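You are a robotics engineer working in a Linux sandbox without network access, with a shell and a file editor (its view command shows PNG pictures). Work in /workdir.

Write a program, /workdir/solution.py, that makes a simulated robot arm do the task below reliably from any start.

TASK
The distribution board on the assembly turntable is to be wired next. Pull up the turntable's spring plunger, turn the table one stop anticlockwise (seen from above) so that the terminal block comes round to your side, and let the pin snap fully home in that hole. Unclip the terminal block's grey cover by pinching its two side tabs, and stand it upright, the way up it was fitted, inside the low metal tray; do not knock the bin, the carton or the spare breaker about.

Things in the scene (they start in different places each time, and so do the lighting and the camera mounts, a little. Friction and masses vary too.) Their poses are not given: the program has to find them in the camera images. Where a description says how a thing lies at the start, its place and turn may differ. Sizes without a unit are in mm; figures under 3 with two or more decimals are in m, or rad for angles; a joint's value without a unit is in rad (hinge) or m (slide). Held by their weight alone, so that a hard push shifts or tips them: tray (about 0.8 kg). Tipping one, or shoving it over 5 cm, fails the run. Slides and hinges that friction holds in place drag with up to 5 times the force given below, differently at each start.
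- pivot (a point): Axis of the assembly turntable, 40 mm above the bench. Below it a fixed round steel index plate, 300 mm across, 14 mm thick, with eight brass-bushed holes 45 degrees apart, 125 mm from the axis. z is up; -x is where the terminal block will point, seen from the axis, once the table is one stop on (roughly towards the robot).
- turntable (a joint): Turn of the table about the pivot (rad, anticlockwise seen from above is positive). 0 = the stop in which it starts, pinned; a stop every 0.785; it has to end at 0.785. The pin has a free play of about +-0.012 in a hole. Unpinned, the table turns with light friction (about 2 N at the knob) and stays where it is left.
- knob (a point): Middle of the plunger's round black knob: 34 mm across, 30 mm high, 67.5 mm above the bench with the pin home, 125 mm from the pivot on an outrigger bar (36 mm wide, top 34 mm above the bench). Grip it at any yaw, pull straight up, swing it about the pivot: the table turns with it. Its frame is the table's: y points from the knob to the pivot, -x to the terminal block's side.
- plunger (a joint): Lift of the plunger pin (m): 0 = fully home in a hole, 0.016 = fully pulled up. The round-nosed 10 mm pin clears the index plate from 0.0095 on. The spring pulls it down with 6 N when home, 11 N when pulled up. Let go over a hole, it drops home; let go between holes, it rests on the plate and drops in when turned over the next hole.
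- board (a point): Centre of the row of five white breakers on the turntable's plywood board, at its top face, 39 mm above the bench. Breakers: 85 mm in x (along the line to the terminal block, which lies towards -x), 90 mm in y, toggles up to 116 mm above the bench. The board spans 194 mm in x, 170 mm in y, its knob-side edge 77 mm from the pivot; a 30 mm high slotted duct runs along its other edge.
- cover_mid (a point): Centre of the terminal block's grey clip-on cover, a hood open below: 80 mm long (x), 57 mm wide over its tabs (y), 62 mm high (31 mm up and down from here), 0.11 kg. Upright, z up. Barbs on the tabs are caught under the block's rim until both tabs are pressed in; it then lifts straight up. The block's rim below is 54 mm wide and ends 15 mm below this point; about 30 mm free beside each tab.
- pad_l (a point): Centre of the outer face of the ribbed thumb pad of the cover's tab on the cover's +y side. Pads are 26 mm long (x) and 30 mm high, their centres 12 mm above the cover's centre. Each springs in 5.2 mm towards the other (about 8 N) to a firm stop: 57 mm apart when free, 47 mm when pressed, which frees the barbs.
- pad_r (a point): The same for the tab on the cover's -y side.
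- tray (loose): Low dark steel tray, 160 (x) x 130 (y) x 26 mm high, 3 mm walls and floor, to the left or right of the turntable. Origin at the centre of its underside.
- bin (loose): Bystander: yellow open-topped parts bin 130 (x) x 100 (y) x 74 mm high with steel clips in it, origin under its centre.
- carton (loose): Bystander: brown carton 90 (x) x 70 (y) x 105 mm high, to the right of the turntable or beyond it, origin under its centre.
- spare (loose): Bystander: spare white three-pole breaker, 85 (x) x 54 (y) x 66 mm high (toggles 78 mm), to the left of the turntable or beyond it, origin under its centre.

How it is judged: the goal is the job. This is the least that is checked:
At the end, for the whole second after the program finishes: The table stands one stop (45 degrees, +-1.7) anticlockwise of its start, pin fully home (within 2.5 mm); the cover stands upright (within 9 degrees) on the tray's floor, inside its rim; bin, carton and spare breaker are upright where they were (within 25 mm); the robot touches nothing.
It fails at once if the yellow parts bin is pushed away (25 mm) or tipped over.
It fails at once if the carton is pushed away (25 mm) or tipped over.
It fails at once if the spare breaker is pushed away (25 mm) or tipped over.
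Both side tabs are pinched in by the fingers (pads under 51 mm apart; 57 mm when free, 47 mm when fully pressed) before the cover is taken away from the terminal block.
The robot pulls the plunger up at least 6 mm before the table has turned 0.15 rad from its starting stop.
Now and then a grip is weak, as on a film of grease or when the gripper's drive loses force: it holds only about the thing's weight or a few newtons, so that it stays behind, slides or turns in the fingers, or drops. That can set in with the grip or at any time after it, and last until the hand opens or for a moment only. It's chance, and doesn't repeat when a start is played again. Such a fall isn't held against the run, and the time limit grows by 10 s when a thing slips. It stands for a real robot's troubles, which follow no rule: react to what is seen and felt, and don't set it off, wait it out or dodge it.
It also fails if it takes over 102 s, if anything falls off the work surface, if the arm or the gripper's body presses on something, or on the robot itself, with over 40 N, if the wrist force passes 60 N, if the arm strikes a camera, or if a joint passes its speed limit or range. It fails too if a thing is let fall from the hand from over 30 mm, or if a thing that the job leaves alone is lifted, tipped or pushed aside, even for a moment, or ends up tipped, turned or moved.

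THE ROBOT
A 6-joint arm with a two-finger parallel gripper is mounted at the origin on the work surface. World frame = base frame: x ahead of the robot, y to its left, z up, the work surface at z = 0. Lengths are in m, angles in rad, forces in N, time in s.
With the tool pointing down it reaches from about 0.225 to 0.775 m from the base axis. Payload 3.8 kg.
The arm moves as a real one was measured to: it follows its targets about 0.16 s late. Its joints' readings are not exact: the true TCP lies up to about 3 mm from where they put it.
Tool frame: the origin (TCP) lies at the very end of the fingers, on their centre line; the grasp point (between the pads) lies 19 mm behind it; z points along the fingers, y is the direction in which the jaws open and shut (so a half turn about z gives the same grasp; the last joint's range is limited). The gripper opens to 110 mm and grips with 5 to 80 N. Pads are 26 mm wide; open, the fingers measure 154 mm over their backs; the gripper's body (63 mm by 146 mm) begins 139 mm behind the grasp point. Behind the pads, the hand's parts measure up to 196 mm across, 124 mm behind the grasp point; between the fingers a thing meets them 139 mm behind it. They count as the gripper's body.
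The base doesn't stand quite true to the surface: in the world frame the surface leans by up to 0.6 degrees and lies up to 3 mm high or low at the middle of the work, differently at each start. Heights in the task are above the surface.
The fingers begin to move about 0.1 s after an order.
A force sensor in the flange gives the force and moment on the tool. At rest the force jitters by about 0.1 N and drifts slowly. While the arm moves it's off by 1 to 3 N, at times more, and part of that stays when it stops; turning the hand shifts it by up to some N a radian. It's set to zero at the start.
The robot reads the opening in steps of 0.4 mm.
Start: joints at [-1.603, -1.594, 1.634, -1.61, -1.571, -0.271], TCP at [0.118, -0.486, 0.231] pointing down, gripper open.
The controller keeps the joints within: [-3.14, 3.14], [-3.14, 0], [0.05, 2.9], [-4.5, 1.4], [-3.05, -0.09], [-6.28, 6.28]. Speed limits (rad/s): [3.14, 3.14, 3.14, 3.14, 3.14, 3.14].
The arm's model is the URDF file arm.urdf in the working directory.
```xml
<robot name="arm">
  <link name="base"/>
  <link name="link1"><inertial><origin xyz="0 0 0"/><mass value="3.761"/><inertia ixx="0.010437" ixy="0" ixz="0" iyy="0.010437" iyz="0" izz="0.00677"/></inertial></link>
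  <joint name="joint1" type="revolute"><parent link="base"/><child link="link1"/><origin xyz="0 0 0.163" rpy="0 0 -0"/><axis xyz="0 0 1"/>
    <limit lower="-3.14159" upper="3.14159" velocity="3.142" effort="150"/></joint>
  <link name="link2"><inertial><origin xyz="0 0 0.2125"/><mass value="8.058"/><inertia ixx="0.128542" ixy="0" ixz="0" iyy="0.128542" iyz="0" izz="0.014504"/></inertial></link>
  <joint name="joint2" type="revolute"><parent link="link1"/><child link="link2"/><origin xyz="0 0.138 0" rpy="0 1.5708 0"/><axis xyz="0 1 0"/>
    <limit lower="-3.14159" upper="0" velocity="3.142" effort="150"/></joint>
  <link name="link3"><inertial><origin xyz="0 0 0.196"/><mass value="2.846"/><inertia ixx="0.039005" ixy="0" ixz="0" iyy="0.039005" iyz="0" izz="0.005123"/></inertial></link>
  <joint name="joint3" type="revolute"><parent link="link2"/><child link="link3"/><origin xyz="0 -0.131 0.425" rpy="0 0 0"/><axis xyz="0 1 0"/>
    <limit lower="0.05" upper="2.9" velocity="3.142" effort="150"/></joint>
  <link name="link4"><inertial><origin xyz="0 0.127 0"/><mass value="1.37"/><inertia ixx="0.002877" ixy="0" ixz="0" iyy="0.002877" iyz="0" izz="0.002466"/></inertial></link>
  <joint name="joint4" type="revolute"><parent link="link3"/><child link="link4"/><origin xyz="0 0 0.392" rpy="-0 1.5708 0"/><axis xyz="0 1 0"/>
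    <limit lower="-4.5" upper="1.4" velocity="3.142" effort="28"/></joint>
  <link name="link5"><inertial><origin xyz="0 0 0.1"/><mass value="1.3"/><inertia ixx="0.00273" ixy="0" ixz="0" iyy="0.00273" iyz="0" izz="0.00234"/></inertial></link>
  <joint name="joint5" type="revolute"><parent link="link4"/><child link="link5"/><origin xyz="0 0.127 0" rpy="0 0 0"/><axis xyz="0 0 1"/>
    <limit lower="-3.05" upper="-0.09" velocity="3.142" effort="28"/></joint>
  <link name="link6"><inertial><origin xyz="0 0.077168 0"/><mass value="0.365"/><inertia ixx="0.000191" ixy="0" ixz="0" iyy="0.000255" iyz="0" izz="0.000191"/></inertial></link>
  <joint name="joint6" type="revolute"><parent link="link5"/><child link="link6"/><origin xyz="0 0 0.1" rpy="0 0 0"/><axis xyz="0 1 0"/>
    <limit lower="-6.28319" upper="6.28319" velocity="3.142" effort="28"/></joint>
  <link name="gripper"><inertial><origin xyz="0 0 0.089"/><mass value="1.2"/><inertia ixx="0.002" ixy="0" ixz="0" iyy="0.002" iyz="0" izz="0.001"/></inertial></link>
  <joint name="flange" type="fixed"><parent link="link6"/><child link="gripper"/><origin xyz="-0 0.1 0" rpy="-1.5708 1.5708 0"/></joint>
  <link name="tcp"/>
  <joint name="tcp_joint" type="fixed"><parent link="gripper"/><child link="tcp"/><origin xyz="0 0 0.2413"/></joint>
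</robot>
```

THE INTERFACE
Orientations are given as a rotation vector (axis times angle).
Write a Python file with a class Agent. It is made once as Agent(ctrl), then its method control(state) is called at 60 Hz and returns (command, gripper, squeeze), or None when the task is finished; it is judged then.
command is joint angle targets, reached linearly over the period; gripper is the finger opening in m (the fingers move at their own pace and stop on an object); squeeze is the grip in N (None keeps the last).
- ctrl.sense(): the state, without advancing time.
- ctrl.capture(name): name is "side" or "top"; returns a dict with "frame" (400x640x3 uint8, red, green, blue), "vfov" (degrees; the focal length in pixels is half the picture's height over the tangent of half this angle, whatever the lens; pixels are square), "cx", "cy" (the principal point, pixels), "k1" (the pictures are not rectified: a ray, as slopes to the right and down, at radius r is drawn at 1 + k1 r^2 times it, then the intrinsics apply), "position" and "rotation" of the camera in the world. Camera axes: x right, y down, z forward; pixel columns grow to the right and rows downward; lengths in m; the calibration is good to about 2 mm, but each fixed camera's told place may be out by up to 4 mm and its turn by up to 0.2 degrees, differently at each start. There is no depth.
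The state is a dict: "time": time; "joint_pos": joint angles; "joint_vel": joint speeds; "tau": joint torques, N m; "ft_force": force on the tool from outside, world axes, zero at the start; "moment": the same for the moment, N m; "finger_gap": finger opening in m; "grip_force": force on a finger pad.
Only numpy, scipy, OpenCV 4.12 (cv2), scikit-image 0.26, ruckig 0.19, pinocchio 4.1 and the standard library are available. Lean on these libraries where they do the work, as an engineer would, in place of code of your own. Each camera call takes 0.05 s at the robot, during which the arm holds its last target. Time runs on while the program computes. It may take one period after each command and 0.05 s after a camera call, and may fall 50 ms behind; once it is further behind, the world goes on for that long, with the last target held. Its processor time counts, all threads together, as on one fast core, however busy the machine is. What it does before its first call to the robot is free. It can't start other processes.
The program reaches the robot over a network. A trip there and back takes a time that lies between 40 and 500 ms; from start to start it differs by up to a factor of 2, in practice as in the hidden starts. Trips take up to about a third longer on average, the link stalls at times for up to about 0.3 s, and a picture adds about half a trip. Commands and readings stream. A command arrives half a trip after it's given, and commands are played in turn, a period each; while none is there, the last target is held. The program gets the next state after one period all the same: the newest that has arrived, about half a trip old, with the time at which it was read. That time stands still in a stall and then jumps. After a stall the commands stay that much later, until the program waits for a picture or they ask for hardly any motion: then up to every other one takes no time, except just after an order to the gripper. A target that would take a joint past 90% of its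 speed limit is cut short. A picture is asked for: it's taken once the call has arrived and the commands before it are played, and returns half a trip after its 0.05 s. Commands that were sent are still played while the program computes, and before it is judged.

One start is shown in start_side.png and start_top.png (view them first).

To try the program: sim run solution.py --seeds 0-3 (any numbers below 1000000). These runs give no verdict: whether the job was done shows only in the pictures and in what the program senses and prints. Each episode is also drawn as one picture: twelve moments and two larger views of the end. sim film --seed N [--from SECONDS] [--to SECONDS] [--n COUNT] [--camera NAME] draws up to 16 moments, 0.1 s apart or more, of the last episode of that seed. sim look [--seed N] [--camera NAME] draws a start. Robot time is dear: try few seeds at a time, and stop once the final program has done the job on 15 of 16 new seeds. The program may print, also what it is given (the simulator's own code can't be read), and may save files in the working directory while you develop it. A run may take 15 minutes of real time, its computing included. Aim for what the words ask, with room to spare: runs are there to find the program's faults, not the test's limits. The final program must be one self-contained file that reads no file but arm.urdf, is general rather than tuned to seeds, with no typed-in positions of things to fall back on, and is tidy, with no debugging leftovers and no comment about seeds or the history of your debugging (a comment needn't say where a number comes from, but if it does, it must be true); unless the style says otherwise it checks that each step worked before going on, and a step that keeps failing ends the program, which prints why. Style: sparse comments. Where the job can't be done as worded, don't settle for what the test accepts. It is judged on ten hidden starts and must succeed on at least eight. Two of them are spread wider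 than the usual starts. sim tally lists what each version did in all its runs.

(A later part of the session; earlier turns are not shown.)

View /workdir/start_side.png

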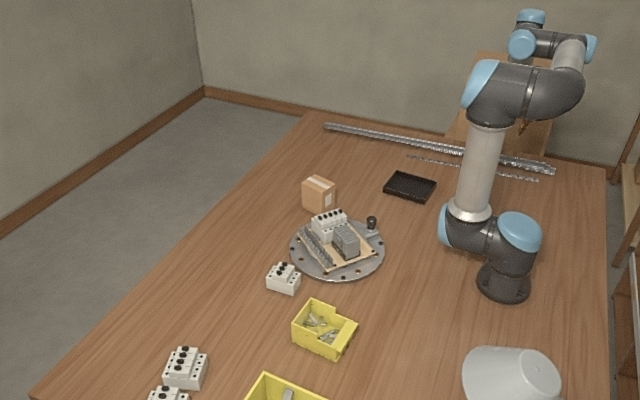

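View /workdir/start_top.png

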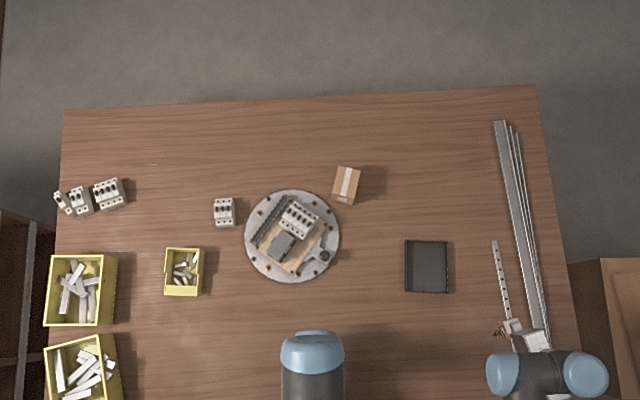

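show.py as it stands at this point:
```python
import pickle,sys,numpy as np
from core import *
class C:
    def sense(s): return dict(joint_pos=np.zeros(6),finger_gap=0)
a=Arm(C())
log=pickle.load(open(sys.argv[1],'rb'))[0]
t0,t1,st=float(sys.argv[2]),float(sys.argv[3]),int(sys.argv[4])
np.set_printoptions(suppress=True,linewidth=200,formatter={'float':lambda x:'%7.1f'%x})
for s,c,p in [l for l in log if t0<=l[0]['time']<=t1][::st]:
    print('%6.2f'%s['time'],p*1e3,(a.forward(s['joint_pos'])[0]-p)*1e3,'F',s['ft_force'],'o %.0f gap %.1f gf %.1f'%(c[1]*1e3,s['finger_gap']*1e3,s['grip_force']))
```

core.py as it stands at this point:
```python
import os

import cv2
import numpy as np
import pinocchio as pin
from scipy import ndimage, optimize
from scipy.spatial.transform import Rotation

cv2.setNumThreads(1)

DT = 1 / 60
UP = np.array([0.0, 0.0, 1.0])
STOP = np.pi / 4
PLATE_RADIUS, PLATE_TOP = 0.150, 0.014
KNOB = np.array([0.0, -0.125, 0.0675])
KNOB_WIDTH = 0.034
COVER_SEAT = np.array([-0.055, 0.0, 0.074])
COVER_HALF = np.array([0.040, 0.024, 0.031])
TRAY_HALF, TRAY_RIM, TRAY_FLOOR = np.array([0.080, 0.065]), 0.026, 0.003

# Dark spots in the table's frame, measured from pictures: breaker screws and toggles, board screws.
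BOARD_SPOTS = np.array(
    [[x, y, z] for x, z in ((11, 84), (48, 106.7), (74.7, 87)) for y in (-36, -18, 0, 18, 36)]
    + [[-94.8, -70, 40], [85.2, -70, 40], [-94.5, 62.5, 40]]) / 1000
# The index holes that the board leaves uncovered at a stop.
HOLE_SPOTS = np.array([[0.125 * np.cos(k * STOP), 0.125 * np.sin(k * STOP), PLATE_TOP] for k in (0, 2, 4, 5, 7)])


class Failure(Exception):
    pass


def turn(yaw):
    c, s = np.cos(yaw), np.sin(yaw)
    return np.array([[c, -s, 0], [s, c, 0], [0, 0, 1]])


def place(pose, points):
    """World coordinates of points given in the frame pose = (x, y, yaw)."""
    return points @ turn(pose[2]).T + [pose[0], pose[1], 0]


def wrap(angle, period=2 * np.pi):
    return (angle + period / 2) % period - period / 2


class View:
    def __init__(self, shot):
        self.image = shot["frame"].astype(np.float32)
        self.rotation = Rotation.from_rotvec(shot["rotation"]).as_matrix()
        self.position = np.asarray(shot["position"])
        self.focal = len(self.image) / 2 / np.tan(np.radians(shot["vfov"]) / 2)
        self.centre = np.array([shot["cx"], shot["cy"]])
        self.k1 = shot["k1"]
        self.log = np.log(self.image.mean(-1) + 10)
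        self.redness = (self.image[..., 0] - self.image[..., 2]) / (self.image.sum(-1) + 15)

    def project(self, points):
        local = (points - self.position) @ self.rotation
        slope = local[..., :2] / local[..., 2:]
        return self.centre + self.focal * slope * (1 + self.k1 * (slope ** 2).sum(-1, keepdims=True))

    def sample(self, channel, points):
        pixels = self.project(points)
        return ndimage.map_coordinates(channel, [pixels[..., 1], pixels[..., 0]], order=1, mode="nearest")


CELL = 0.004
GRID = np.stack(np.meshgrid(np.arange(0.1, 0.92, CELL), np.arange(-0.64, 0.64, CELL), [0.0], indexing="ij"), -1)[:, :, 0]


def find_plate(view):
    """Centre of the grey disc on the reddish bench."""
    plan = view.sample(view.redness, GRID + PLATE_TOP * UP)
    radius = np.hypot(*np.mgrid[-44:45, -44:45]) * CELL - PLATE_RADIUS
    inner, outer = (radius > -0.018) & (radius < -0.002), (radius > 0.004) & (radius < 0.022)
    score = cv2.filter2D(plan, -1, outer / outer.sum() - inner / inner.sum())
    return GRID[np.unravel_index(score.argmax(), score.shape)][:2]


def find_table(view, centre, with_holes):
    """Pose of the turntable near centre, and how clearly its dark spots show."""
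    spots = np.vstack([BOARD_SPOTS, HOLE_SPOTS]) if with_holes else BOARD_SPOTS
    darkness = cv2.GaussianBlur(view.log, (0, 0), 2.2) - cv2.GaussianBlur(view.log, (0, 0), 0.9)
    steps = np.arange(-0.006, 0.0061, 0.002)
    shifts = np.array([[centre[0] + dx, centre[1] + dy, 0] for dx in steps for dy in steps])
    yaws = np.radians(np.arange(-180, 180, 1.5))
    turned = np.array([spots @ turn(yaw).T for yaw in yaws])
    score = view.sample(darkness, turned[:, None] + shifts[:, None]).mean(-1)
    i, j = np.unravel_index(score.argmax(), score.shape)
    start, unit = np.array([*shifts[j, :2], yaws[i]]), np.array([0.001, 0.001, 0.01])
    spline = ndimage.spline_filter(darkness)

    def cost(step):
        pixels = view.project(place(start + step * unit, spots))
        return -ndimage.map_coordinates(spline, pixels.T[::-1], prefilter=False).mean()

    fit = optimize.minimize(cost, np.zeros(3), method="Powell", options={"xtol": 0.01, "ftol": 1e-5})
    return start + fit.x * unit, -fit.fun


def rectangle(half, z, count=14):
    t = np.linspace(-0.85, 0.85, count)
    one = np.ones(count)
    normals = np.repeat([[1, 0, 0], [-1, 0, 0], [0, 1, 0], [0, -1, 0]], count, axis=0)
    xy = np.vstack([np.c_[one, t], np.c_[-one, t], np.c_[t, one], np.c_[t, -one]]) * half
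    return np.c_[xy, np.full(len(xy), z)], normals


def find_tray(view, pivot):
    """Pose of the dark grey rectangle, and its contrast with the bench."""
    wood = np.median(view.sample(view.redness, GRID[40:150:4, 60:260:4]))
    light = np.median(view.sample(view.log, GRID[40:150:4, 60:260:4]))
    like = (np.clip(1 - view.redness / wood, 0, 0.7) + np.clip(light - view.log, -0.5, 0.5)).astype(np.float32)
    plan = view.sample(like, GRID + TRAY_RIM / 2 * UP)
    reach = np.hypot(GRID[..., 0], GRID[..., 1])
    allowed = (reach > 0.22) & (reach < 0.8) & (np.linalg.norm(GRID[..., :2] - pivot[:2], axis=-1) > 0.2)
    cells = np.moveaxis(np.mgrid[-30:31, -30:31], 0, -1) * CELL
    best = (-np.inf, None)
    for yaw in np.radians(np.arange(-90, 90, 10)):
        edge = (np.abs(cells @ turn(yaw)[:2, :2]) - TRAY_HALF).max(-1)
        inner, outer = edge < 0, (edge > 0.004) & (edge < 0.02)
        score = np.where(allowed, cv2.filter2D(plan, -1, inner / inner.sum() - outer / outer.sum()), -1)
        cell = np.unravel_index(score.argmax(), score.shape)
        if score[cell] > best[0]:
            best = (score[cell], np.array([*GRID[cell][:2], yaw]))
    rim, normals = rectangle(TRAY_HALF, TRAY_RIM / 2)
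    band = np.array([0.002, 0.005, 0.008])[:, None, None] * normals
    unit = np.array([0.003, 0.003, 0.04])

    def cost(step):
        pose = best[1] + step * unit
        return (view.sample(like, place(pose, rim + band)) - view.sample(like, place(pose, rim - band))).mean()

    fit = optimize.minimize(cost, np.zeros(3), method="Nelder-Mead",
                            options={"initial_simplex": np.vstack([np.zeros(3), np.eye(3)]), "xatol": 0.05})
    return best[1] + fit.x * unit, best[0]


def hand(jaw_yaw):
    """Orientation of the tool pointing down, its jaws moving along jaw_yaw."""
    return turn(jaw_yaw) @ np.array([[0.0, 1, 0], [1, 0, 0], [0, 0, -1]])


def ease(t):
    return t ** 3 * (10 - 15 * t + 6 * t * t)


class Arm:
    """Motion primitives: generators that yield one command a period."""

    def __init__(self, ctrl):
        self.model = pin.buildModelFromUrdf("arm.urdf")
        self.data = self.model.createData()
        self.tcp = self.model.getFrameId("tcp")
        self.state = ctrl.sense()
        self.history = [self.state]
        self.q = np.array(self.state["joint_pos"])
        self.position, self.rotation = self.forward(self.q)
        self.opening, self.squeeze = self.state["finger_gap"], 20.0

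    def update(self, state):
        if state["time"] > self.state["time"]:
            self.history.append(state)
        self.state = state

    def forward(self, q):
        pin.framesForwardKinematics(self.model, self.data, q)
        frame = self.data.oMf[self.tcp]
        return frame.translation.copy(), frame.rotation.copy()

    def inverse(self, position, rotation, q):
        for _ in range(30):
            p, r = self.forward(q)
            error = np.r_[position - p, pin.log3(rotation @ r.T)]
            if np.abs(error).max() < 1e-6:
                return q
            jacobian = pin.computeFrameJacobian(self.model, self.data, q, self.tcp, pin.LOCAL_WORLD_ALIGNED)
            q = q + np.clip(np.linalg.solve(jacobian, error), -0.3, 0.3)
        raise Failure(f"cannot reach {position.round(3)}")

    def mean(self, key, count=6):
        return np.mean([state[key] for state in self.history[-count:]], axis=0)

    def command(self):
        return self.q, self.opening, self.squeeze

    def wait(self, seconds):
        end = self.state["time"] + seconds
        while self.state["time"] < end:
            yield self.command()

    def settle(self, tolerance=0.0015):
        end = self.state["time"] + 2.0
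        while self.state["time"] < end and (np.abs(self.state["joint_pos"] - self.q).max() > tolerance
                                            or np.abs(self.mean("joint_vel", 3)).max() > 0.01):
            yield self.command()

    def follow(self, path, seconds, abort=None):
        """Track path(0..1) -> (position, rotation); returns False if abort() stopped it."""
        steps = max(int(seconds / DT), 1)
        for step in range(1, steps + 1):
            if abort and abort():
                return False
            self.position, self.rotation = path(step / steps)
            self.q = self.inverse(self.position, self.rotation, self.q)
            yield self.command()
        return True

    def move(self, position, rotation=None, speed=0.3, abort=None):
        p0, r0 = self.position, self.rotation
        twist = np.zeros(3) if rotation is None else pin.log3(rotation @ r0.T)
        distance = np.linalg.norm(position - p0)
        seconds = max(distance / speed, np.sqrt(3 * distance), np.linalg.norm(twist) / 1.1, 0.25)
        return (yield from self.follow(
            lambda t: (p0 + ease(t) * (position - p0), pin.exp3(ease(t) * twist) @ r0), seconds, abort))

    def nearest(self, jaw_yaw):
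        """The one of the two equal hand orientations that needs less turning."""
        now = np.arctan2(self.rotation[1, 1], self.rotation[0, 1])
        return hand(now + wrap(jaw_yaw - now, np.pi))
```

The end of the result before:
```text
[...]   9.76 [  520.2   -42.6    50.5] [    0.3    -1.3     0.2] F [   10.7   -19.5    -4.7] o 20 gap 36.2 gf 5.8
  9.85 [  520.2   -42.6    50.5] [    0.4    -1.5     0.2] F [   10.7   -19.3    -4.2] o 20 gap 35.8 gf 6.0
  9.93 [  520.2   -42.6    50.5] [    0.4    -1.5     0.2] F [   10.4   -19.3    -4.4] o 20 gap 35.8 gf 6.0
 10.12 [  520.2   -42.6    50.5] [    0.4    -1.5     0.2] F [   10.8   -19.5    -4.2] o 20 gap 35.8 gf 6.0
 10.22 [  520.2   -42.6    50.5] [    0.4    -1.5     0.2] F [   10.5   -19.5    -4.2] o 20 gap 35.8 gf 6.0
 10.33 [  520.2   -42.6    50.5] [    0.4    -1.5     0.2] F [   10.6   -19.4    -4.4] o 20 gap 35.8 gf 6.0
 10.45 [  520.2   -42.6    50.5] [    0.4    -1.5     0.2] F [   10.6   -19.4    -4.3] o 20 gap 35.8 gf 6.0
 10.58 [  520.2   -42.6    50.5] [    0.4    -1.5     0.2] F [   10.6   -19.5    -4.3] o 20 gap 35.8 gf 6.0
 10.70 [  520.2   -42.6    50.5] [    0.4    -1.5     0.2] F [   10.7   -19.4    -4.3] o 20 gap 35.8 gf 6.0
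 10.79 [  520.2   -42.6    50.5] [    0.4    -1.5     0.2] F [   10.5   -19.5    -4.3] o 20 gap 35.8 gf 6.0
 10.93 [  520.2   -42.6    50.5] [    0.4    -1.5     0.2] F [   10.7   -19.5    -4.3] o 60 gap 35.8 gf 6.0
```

```bash
cd /workdir; cat > task.py <<'E'


class Agent:
    def __init__(self, ctrl):
        self.ctrl = ctrl
        self.arm = Arm(ctrl)
        self.steps = self.run()

    def control(self, state):
        self.arm.update(state)
        return next(self.steps, None)

    def say(self, text):
        print(f"{self.arm.state['time']:5.1f} s  {text}")

    def run(self):
        try:
            self.survey()
            yield from self.index_table()
            yield from self.move_cover()
            self.say("done")
        except Failure as reason:
            self.say(f"giving up: {reason}")

    def survey(self):
        top = View(self.ctrl.capture("top"))
        self.start, clarity = find_table(top, find_plate(top), True)
        self.tray, contrast = find_tray(top, self.start)
        self.table = self.start.copy()

    def knob_pose(self, angle, lift=0.0, shift=0.0):
        pose = self.table + [0, 0, angle]
        return place(pose, KNOB + [shift, 0, lift - 0.017]), self.arm.nearest(pose[2])

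    def close(self, squeeze):
        arm = self.arm
        arm.opening, arm.squeeze = 0.0, squeeze
        end = arm.state["time"] + 2.0
        yield from arm.wait(0.3)
        while arm.state["time"] < end:
            gaps = [s["finger_gap"] for s in arm.history[-8:]]
            if np.ptp(gaps) < 0.0005 and min(s["grip_force"] for s in arm.history[-8:]) > 1:
                break
            yield arm.command()
        return arm.state["finger_gap"]

    def release(self, opening):
        arm = self.arm
        arm.opening, arm.squeeze = opening, 20.0
        end = arm.state["time"] + 2.0
        while arm.state["time"] < end and abs(arm.state["finger_gap"] - opening) > 0.003:
            yield arm.command()

    def feel_knob(self, angle):
        arm = self.arm
        axes = turn(self.table[2] + angle)
        origin = self.knob_pose(angle)[0]
        walls, radial, centre, side = {}, [], 0.0, 1
        for _ in range(5):
            yield from arm.move(*self.knob_pose(angle, shift=centre + side * 0.009))
            yield from arm.settle()
            yield from arm.wait(0.15)
            force, moment = arm.mean("ft_force"), arm.mean("moment")
            gap = yield from self.close(9.0)
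            force, moment = (arm.mean("ft_force") - force) @ axes, (arm.mean("moment") - moment) @ axes
            tcp = (arm.forward(arm.mean("joint_pos"))[0] - origin) @ axes
            yield from self.release(0.068)
            push = -int(np.sign(force[0]))
            self.say(f"probe {gap:.4f} {force.round(1)} {tcp.round(4)}")
            if abs(force[0]) < 14:
                centre = tcp[0]
                continue
            walls[push] = tcp[0] - push * gap / 2
            radial.append(tcp[1] + (-push * gap / 2 * force[1] - moment[2]) / force[0])
            if len(walls) == 2:
                self.say(f"walls {walls} {walls[-1]-walls[1]:.4f} radial {np.round(radial,4)}")
                return axes @ [(walls[1] + walls[-1]) / 2, np.mean(radial), 0]
            centre, side = walls[push] + push * 0.0135, -push
        return None

    def swing(self, a0, a1, lift, seconds, abort):
        return (yield from self.arm.follow(lambda t: self.knob_pose(a0 + ease(t) * (a1 - a0), lift), seconds, abort))

    def index_table(self):
        arm = self.arm
        arm.opening = 0.068
        yield from arm.move(*self.knob_pose(0, 0.09))
        yield from arm.move(*self.knob_pose(0), speed=0.08)
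        offset = yield from self.feel_knob(0)
        self.table[:2] += offset[:2]
        yield from arm.move(*self.knob_pose(0))
        yield from arm.settle()
        f0 = arm.mean("ft_force")
        yield from self.close(22)
        yield from arm.move(*self.knob_pose(0, 0.0145), speed=0.025)
        yield from arm.settle()
        self.say(f"pull {(arm.mean('ft_force')-f0).round(1)}")
        yield from self.swing(0, 0.06, 0.0145, 0.5, None)
        yield from arm.settle()
        self.say(f"pull {(arm.mean('ft_force')-f0).round(1)}")
        yield from self.swing(0.06, STOP, 0.0145, 2.2, None)
        yield from arm.settle()
        self.say(f"pull {(arm.mean('ft_force')-f0).round(1)}")
        yield from self.release(0.068)
        offset = yield from self.feel_knob(STOP)
        self.table[:2] += offset[:2] / 2
        yield from arm.move(*self.knob_pose(STOP, 0.09))

    def move_cover(self):
        arm = self.arm
        pose = self.table + [0, 0, STOP]
        grip = place(pose, COVER_SEAT) - 0.002 * UP
        arm.opening = 0.070
        yield from arm.move(grip + 0.068 * UP, arm.nearest(pose[2] + np.pi / 2))
        yield from arm.move(grip, speed=0.06)
        yield from arm.settle()
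        f0 = arm.mean("ft_force")
        gap = yield from self.close(25)
        self.say(f"pinch {gap} {(arm.mean('ft_force')-f0).round(1)}")
        yield from arm.move(grip + 0.008 * UP)
        yield from arm.settle()
        self.say(f"lift {arm.state['finger_gap']} {(arm.mean('ft_force')-f0).round(1)}")
        yield from arm.move(grip + 0.07 * UP)
        yield from arm.move(place(pose, np.array([-0.21, 0, 0.142])))
        yield from arm.move(np.r_[self.tray[:2], 0.142], arm.nearest(self.tray[2] + np.pi / 2), speed=0.15)
        yield from arm.move(np.r_[self.tray[:2], 0.06])
        yield from arm.settle()
        f0 = arm.mean("ft_force")
        p0, r0 = arm.position, arm.rotation
        yield from arm.follow(lambda t: (p0 - t * 0.042 * UP, r0), 5, lambda: arm.mean("ft_force", 3)[2] - f0[2] > 4)
        p = arm.forward(arm.state["joint_pos"])[0]
        self.say(f"touch {p.round(4)} gap {arm.state['finger_gap']}")
        yield from arm.move(p)
        yield from arm.settle()
        yield from self.release(0.08)
        yield from arm.move(p + 0.12 * UP)
        yield from arm.move(np.array([0.12, -0.48, 0.23]) if self.tray[1] > 0 else np.array([0.2, 0.3, 0.23]), speed=0.25)
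        yield from arm.settle()
        self.ctrl.capture("top"), self.ctrl.capture("side")
E
cat > logger.py <<'E'

import pickle as _pk
class _Ctrl:
    def __init__(s,c,shots): s.c,s.shots=c,shots
    def sense(s): return s.c.sense()
    def capture(s,n):
        r=s.c.capture(n); s.shots.append((n,s.c.sense()['time'],r)); return r
_A=Agent
class Agent(_A):
    def __init__(s,ctrl):
        s._log,s._shots=[],[]
        super().__init__(_Ctrl(ctrl,s._shots))
    def _dump(s):
        n='/workdir/data/r%d.pkl'%(abs(s._shots[0][2]['position'][0])*1e7%1e5)
        _pk.dump((s._log,s._shots,{k:v for k,v in vars(s).items() if isinstance(v,np.ndarray)}),open(n,'wb')); return n
    def control(s,st):
        c=super().control(st)
        if c is None: print(s._dump())
        else:
            s._log.append((st,c,s.arm.position))
        return c
E
sed -i 's|np.linalg.norm(twist) / 1.1|np.linalg.norm(twist) / 0.8|' core.py
cat core.py task.py logger.py > dev.py; sim run dev.py --seeds 0-3
```

```text
seed 0: ran (43.43 s, 0.17 s of it while the program computed)
  peaks (forces smoothed over 0.04 s; joint_speed as a share of its limit): {'wrist_N': 44.6, 'joint_speed': 0.83}
  printed:
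      5.7 s  probe 0.0404 [-17.6  -3.    8.7] [ 0.0068 -0.     -0.0004]
      7.9 s  probe 0.0397 [17.8  1.1 -8.2] [-0.0068 -0.0002  0.0003]
      7.9 s  walls {1: np.float64(-0.01345415204834054), -1: np.float64(0.013035659219057687)} 0.0265 radial [-0.0047 -0.0044]
     10.4 s  pull [  3.4  -0.8 -10.8]
     11.5 s  pull [  0.7   5.6 -11.1]
     15.7 s  pull [ -5.8   7.9 -10.5]
     18.4 s  probe 0.0404 [-18.   -2.    8.4] [ 0.0072 -0.0001 -0.0005]
     20.7 s  probe 0.0408 [17.9  0.  -8.1] [-0.0068 -0.0002  0.0005]
     20.7 s  walls {1: np.float64(-0.013019677058968917), -1: np.float64(0.01362724687767091)} 0.0266 radial [0.002  0.0022]
     25.5 s  pinch 0.04389 [-0.5 -0.2  2.8]
     26.5 s  lift 0.04389 [-0.  -0.5 -1.5]
     35.7 s  touch [ 0.4932 -0.3181  0.0304] gap 0.04389
     41.1 s  done
    /workdir/data/r7210.pkl
seed 1: ran (50.95 s, 0.22 s of it while the program computed)
  peaks (forces smoothed over 0.04 s; joint_speed as a share of its limit): {'wrist_N': 50.84, 'joint_speed': 0.67}
  printed:
      6.1 s  probe 0.0316 [-3.4 -0.2  2.4] [ 0.0087 -0.     -0.0001]
      8.6 s  probe 0.0431 [-17.8  -1.5   9.7] [ 0.0158 -0.     -0.0007]
     11.2 s  probe 0.0408 [17.7 -0.8 -9.1] [ 0.0005 -0.0002  0.0006]
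     11.2 s  walls {1: np.float64(-0.00579851946926474), -1: np.float64(0.02092450477007027)} 0.0267 radial [-0.0052 -0.0056]
     14.2 s  pull [  2.1  -0.3 -11. ]
     16.7 s  pull [ -6.6   2.2 -11.2]
     20.9 s  pull [ -3.1  -1.6 -11.1]
     24.1 s  probe 0.0408 [-17.8  -0.5   7.6] [ 0.0071 -0.0003 -0.0004]
     26.8 s  probe 0.0408 [17.5 -2.7 -8.3] [-0.007  -0.0002  0.0004]
     26.8 s  walls {1: np.float64(-0.013286505663008685), -1: np.float64(0.013394160266402413)} 0.0267 radial [0.0014 0.0019]
     31.8 s  pinch 0.04389 [-1.2  0.5  3.6]
     32.7 s  lift 0.04389 [-0.7  0.  -1.5]
     41.6 s  touch [0.3287 0.4016 0.0332] gap 0.04389
     48.2 s  done
    /workdir/data/r85676.pkl
seed 2: ran (48.89 s, 0.17 s of it while the program computed)
  peaks (forces smoothed over 0.04 s; joint_speed as a share of its limit): {'wrist_N': 53.88, 'joint_speed': 0.77}
  printed:
      6.3 s  probe 0.0439 [-17.8  -3.3   7.7] [ 0.0067 -0.     -0.0004]
      9.0 s  probe 0.0397 [18.1  0.8 -8. ] [-0.0086 -0.0003  0.0003]
      9.0 s  walls {1: np.float64(-0.015263833422719602), -1: np.float64(0.011253793882808984)} 0.0265 radial [-0.0064 -0.0066]
     12.0 s  pull [  3.1   0.6 -10.2]
     14.4 s  pull [ -0.5   6.9 -10.3]
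     18.7 s  pull [ -3.9   2.8 -10.5]
     21.9 s  probe 0.0397 [-17.7  -2.2   8.6] [ 0.0072 -0.0002 -0.0005]
     24.7 s  probe 0.0408 [17.7 -0.1 -8.2] [-0.0064 -0.0003  0.0005]
     24.7 s  walls {1: np.float64(-0.012640783450743726), -1: np.float64(0.014023482201646374)} 0.0267 radial [0.0024 0.0022]
     29.7 s  pinch 0.04389 [-1.  -1.   2.6]
     30.8 s  lift 0.043504999999999995 [-0.2 -0.4 -1.9]
     40.2 s  touch [ 0.5481 -0.306   0.0299] gap 0.043504999999999995
     46.2 s  done
    /workdir/data/r22979.pkl
seed 3: ran (48.91 s, 0.22 s of it while the program computed)
  peaks (forces smoothed over 0.04 s; joint_speed as a share of its limit): {'wrist_N': 46.31, 'joint_speed': 0.68}
  printed:
      6.2 s  probe 0.0450 [-17.1  -2.5   9.4] [ 0.007  -0.     -0.0006]
      8.9 s  probe 0.0404 [17.7  0.2 -8.6] [-0.0091 -0.0003  0.0005]
      8.9 s  walls {1: np.float64(-0.015517810884438016), -1: np.float64(0.011125241097603298)} 0.0266 radial [0.0033 0.0024]
     11.9 s  pull [  1.7  -0.8 -11.3]
     14.4 s  pull [ -4.4   3.4 -11.2]
     18.6 s  pull [ -5.8   0.9 -10.1]
     21.9 s  probe 0.0412 [-17.5  -0.    7.8] [ 0.0072 -0.0003 -0.0004]
     24.6 s  probe 0.0408 [17.2 -2.2 -7.7] [-0.0072 -0.0001  0.0004]
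     24.6 s  walls {1: np.float64(-0.013431721958697775), -1: np.float64(0.013204166800602638)} 0.0266 radial [0.0016 0.0019]
     29.5 s  pinch 0.04389 [-0.5  0.4  3. ]
     30.4 s  lift 0.04312 [ 0.3 -0.5 -1.9]
     39.2 s  touch [0.4831 0.4081 0.0357] gap 0.043504999999999995
     46.0 s  done
    /workdir/data/r25939.pkl
seed 0 drawn, picture: /workdir/pics/film_17_0.png
seed 1 drawn, picture: /workdir/pics/film_17_1.png
seed 2 drawn, picture: /workdir/pics/film_17_2.png
seed 3 drawn, picture: /workdir/pics/film_17_3.png
4 run
```

View /workdir/pics/film_17_2.png

```bash
cd /workdir; python show.py data/r22979.pkl 38.8 42.5 5; python - <<'E'
import pickle,numpy as np,cv2
from core import *
o=[]
for n in(7210,85676,22979,25939):
    log,shots,v=pickle.load(open('data/r%d.pkl'%n,'rb'))
    V=np.array([l[0]['joint_vel'] for l in log]);i=abs(V).max(1).argmax();print(log[i][0]['time'],V[i], abs(np.diff([l[1][0] for l in log],axis=0)).max(0)*60)
    row=[]
    for s in shots[-2:]:
        w=View(s[2])
        for p in(v['table'],v['tray']):
            c=w.project(np.r_[p[:2],.04]).astype(int)-48
            row.append(cv2.resize(s[2]['frame'][c[1]:c[1]+96,c[0]:c[0]+96],None,fx=5,fy=5,interpolation=cv2.INTER_CUBIC))
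    o.append(np.hstack(row))
    print(find_table(View(shots[-2][2]),v['start'],False)[0]-v['start'])
cv2.imwrite('/tmp/o.png',np.vstack(o)[...,::-1])
E
```

View /tmp/o.png

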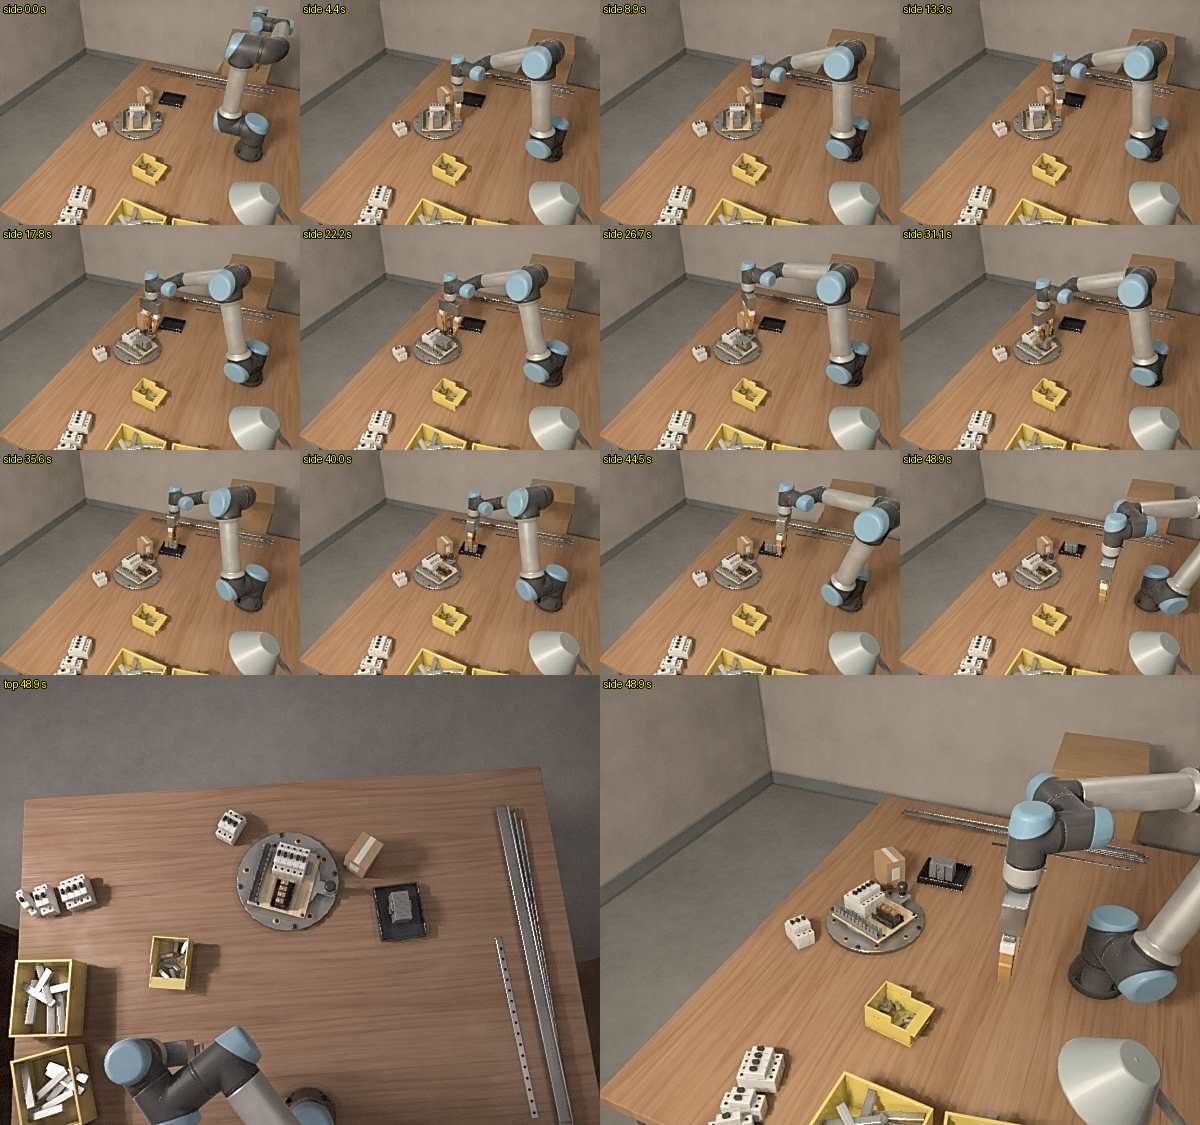

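```text
 38.80 [  548.1  -306.0    35.6] [   -0.1     0.1     6.0] F [   -2.8    -0.1    -1.2] o 0 gap 43.5 gf 25.0
 38.89 [  548.1  -306.0    34.9] [   -0.1     0.1     5.9] F [   -2.9    -0.6    -1.2] o 0 gap 43.5 gf 25.0
 38.98 [  548.1  -306.0    34.2] [   -0.1     0.1     6.0] F [   -2.7    -0.5    -1.1] o 0 gap 43.5 gf 25.0
 39.03 [  548.1  -306.0    33.5] [   -0.1     0.1     6.2] F [   -2.8    -0.6    -1.2] o 0 gap 43.5 gf 25.0
 39.14 [  548.1  -306.0    32.8] [   -0.1     0.1     6.0] F [   -2.9    -0.5    -1.3] o 0 gap 43.5 gf 25.0
 39.23 [  548.1  -306.0    32.1] [   -0.1     0.1     6.0] F [   -3.0    -0.7    -1.3] o 0 gap 43.5 gf 25.0
 39.31 [  548.1  -306.0    31.4] [   -0.1     0.1     6.0] F [   -3.2    -1.1    -1.3] o 0 gap 43.5 gf 25.0
 39.38 [  548.1  -306.0    30.7] [   -0.1     0.1     6.0] F [   -2.8    -1.4    -0.9] o 0 gap 43.5 gf 25.0
 39.47 [  548.1  -306.0    30.0] [   -0.1     0.1     6.1] F [   -2.9    -1.3    -1.6] o 0 gap 43.5 gf 25.0
 39.51 [  548.1  -306.0    29.3] [   -0.1     0.1     6.4] F [   -2.6    -1.4    -1.6] o 0 gap 43.5 gf 25.0
 39.57 [  548.1  -306.0    28.6] [   -0.1     0.1     6.6] F [   -3.0    -1.3    -1.6] o 0 gap 43.5 gf 25.0
 39.69 [  548.1  -306.0    27.9] [   -0.1     0.1     6.2] F [   -2.9    -1.1    -1.2] o 0 gap 43.5 gf 25.0
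 39.80 [  548.1  -306.0    27.2] [   -0.1     0.1     6.0] F [   -3.2    -1.0    -1.1] o 0 gap 43.5 gf 25.0
 39.88 [  548.1  -306.0    26.5] [   -0.1     0.1     6.0] F [   -2.9    -0.6    -1.6] o 0 gap 43.5 gf 25.0
 39.96 [  548.1  -306.0    25.8] [   -0.1     0.1     6.1] F [   -3.4    -0.8    -0.9] o 0 gap 43.5 gf 25.0
 40.06 [  548.1  -306.0    25.1] [   -0.1     0.1     6.0] F [   -3.4    -1.0    -1.3] o 0 gap 43.5 gf 25.0
 40.14 [  548.1  -306.0    24.4] [   -0.1     0.1     6.0] F [   -2.8    -1.4    -1.4] o 0 gap 43.5 gf 25.0
 40.17 [  548.1  -306.0    23.7] [   -0.1     0.1     6.5] F [   -2.9    -1.3    -1.3] o 0 gap 43.5 gf 25.0
 40.21 [  548.1  -306.0    23.0] [   -0.0     0.1     6.9] F [   -3.7    -0.5     3.3] o 0 gap 43.5 gf 25.0
 40.29 [  548.1  -306.0    24.5] [    0.2    -0.2     5.2] F [   -4.8     0.5     9.2] o 0 gap 43.5 gf 25.0
 40.43 [  548.1  -306.0    28.4] [    0.5    -0.5     0.9] F [   -6.6     2.2    19.0] o 0 gap 43.9 gf 25.0
 40.50 [  548.1  -306.0    29.9] [    0.7    -0.6    -0.7] F [   -8.2     2.8    23.1] o 0 gap 43.9 gf 25.0
 40.60 [  548.1  -306.0    29.9] [    0.9    -0.8    -1.0] F [   -9.6     3.9    29.9] o 0 gap 43.9 gf 25.0
 40.68 [  548.1  -306.0    29.9] [    1.1    -1.0    -1.2] F [  -10.7     4.8    35.6] o 0 gap 43.9 gf 25.0
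 40.76 [  548.1  -306.0    29.9] [    1.2    -1.1    -1.4] F [  -11.9     5.7    40.7] o 0 gap 43.9 gf 25.0
 40.88 [  548.1  -306.0    29.9] [    1.5    -1.4    -1.7] F [  -13.5     6.6    48.6] o 0 gap 44.3 gf 25.0
 40.96 [  548.1  -306.0    29.9] [    1.7    -1.6    -1.9] F [  -14.1     7.3    52.9] o 0 gap 44.3 gf 25.0
 41.05 [  548.1  -306.0    29.9] [    1.6    -1.5    -1.4] F [  -10.9     4.5    39.8] o 0 gap 43.9 gf 25.0
 41.14 [  548.1  -306.0    29.9] [    1.2    -1.1    -0.4] F [   -1.4    -2.8    11.7] o 0 gap 43.5 gf 25.0
 41.23 [  548.1  -306.0    29.9] [    0.6    -0.6    -0.0] F [   -1.9    -1.5     4.3] o 0 gap 43.5 gf 25.0
 41.28 [  548.1  -306.0    29.9] [    0.4    -0.3     0.0] F [   -2.1    -1.4     2.1] o 0 gap 43.5 gf 25.0
 41.38 [  548.1  -306.0    29.9] [    0.2    -0.2     0.1] F [   -2.4    -1.2     0.8] o 80 gap 43.5 gf 25.0
 41.47 [  548.1  -306.0    29.9] [    0.1    -0.1     0.1] F [   -2.5    -1.2     0.4] o 80 gap 43.5 gf 25.0
 41.53 [  548.1  -306.0    29.9] [    0.1    -0.1     0.1] F [   -2.3    -1.4     0.4] o 80 gap 43.5 gf 25.0
 41.62 [  548.1  -306.0    29.9] [    0.1    -0.1     0.1] F [   -2.3    -1.3     0.3] o 80 gap 43.5 gf 25.0
 41.68 [  548.1  -306.0    29.9] [    0.1    -0.1     0.1] F [   -2.3    -1.1     0.5] o 80 gap 43.5 gf 25.0
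 41.78 [  548.1  -306.0    29.9] [    0.1    -0.1     0.1] F [   -2.4    -1.3     0.2] o 80 gap 43.9 gf 20.0
 41.87 [  548.1  -306.0    29.9] [    0.1    -0.1     0.1] F [   -3.1    -1.1    -1.3] o 80 gap 45.8 gf 8.0
 41.97 [  548.1  -306.0    29.9] [   -0.0     0.0    -0.1] F [   -2.9    -0.7    -0.4] o 80 gap 72.0 gf 0.0
 42.04 [  548.1  -306.0    30.5] [   -0.0    -0.0    -0.6] F [   -2.9    -0.7    -0.1] o 80 gap 78.5 gf 0.0
 42.12 [  548.1  -306.0    39.0] [   -0.0     0.0    -9.2] F [   -2.9    -0.8    -0.1] o 80 gap 79.7 gf 0.0
 42.22 [  548.1  -306.0    60.2] [   -0.0    -0.0   -30.3] F [   -2.9    -0.7    -0.2] o 80 gap 80.1 gf 0.0
 42.30 [  548.1  -306.0    89.9] [   -0.0     0.0   -60.0] F [   -3.0    -0.8    -0.1] o 80 gap 80.1 gf 0.0
 42.38 [  548.1  -306.0   119.5] [    0.0    -0.0   -89.7] F [   -2.8    -0.7    -0.1] o 80 gap 80.1 gf 0.0
 42.44 [  548.1  -306.0   140.7] [    0.0     0.0  -110.8] F [   -3.1    -0.7    -0.3] o 80 gap 80.1 gf 0.0
1.925 [ 1.32773218e+00  1.28836738e-01  1.14324156e-01 -2.44554048e-01
  1.70060087e-03  2.61067728e+00] [1.36900970e+00 9.28683584e-01 9.85634351e-01 9.31124905e-01
 3.42630171e-05 2.69042220e+00]
[ 4.31842845e-04 -1.95090763e-04  7.70371092e-01]
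46.3417 [-2.10432036e+00 -2.77161795e-01 -2.50374616e-02  3.00529529e-01
 -7.60449328e-04 -2.08859562e+00] [2.26045661e+00 1.21368705e+00 7.92306191e-01 9.97243581e-01
 1.13416739e-05 2.26045661e+00]
[3.24874763e-04 1.43668742e-04 7.74891473e-01]
2.2583 [ 1.26503360e+00  2.92513406e-01 -3.95179997e-02 -2.51579839e-01
  1.41237681e-03  2.40339248e+00] [1.34369363e+00 9.44047135e-01 1.05802384e+00 8.98989073e-01
 5.50451591e-05 2.55728847e+00]
[ 1.72800645e-05 -3.78393635e-05  7.72656527e-01]
2.2167 [ 1.27801923e+00  1.61660244e-01  8.82553708e-02 -2.51349063e-01
  5.56406922e-04  2.14842252e+00] [1.69622697e+00 1.07637534e+00 1.04084805e+00 8.97375379e-01
 4.33371185e-05 2.21758920e+00]
[-1.74062413e-04 -8.92904805e-05  7.71206999e-01]
```

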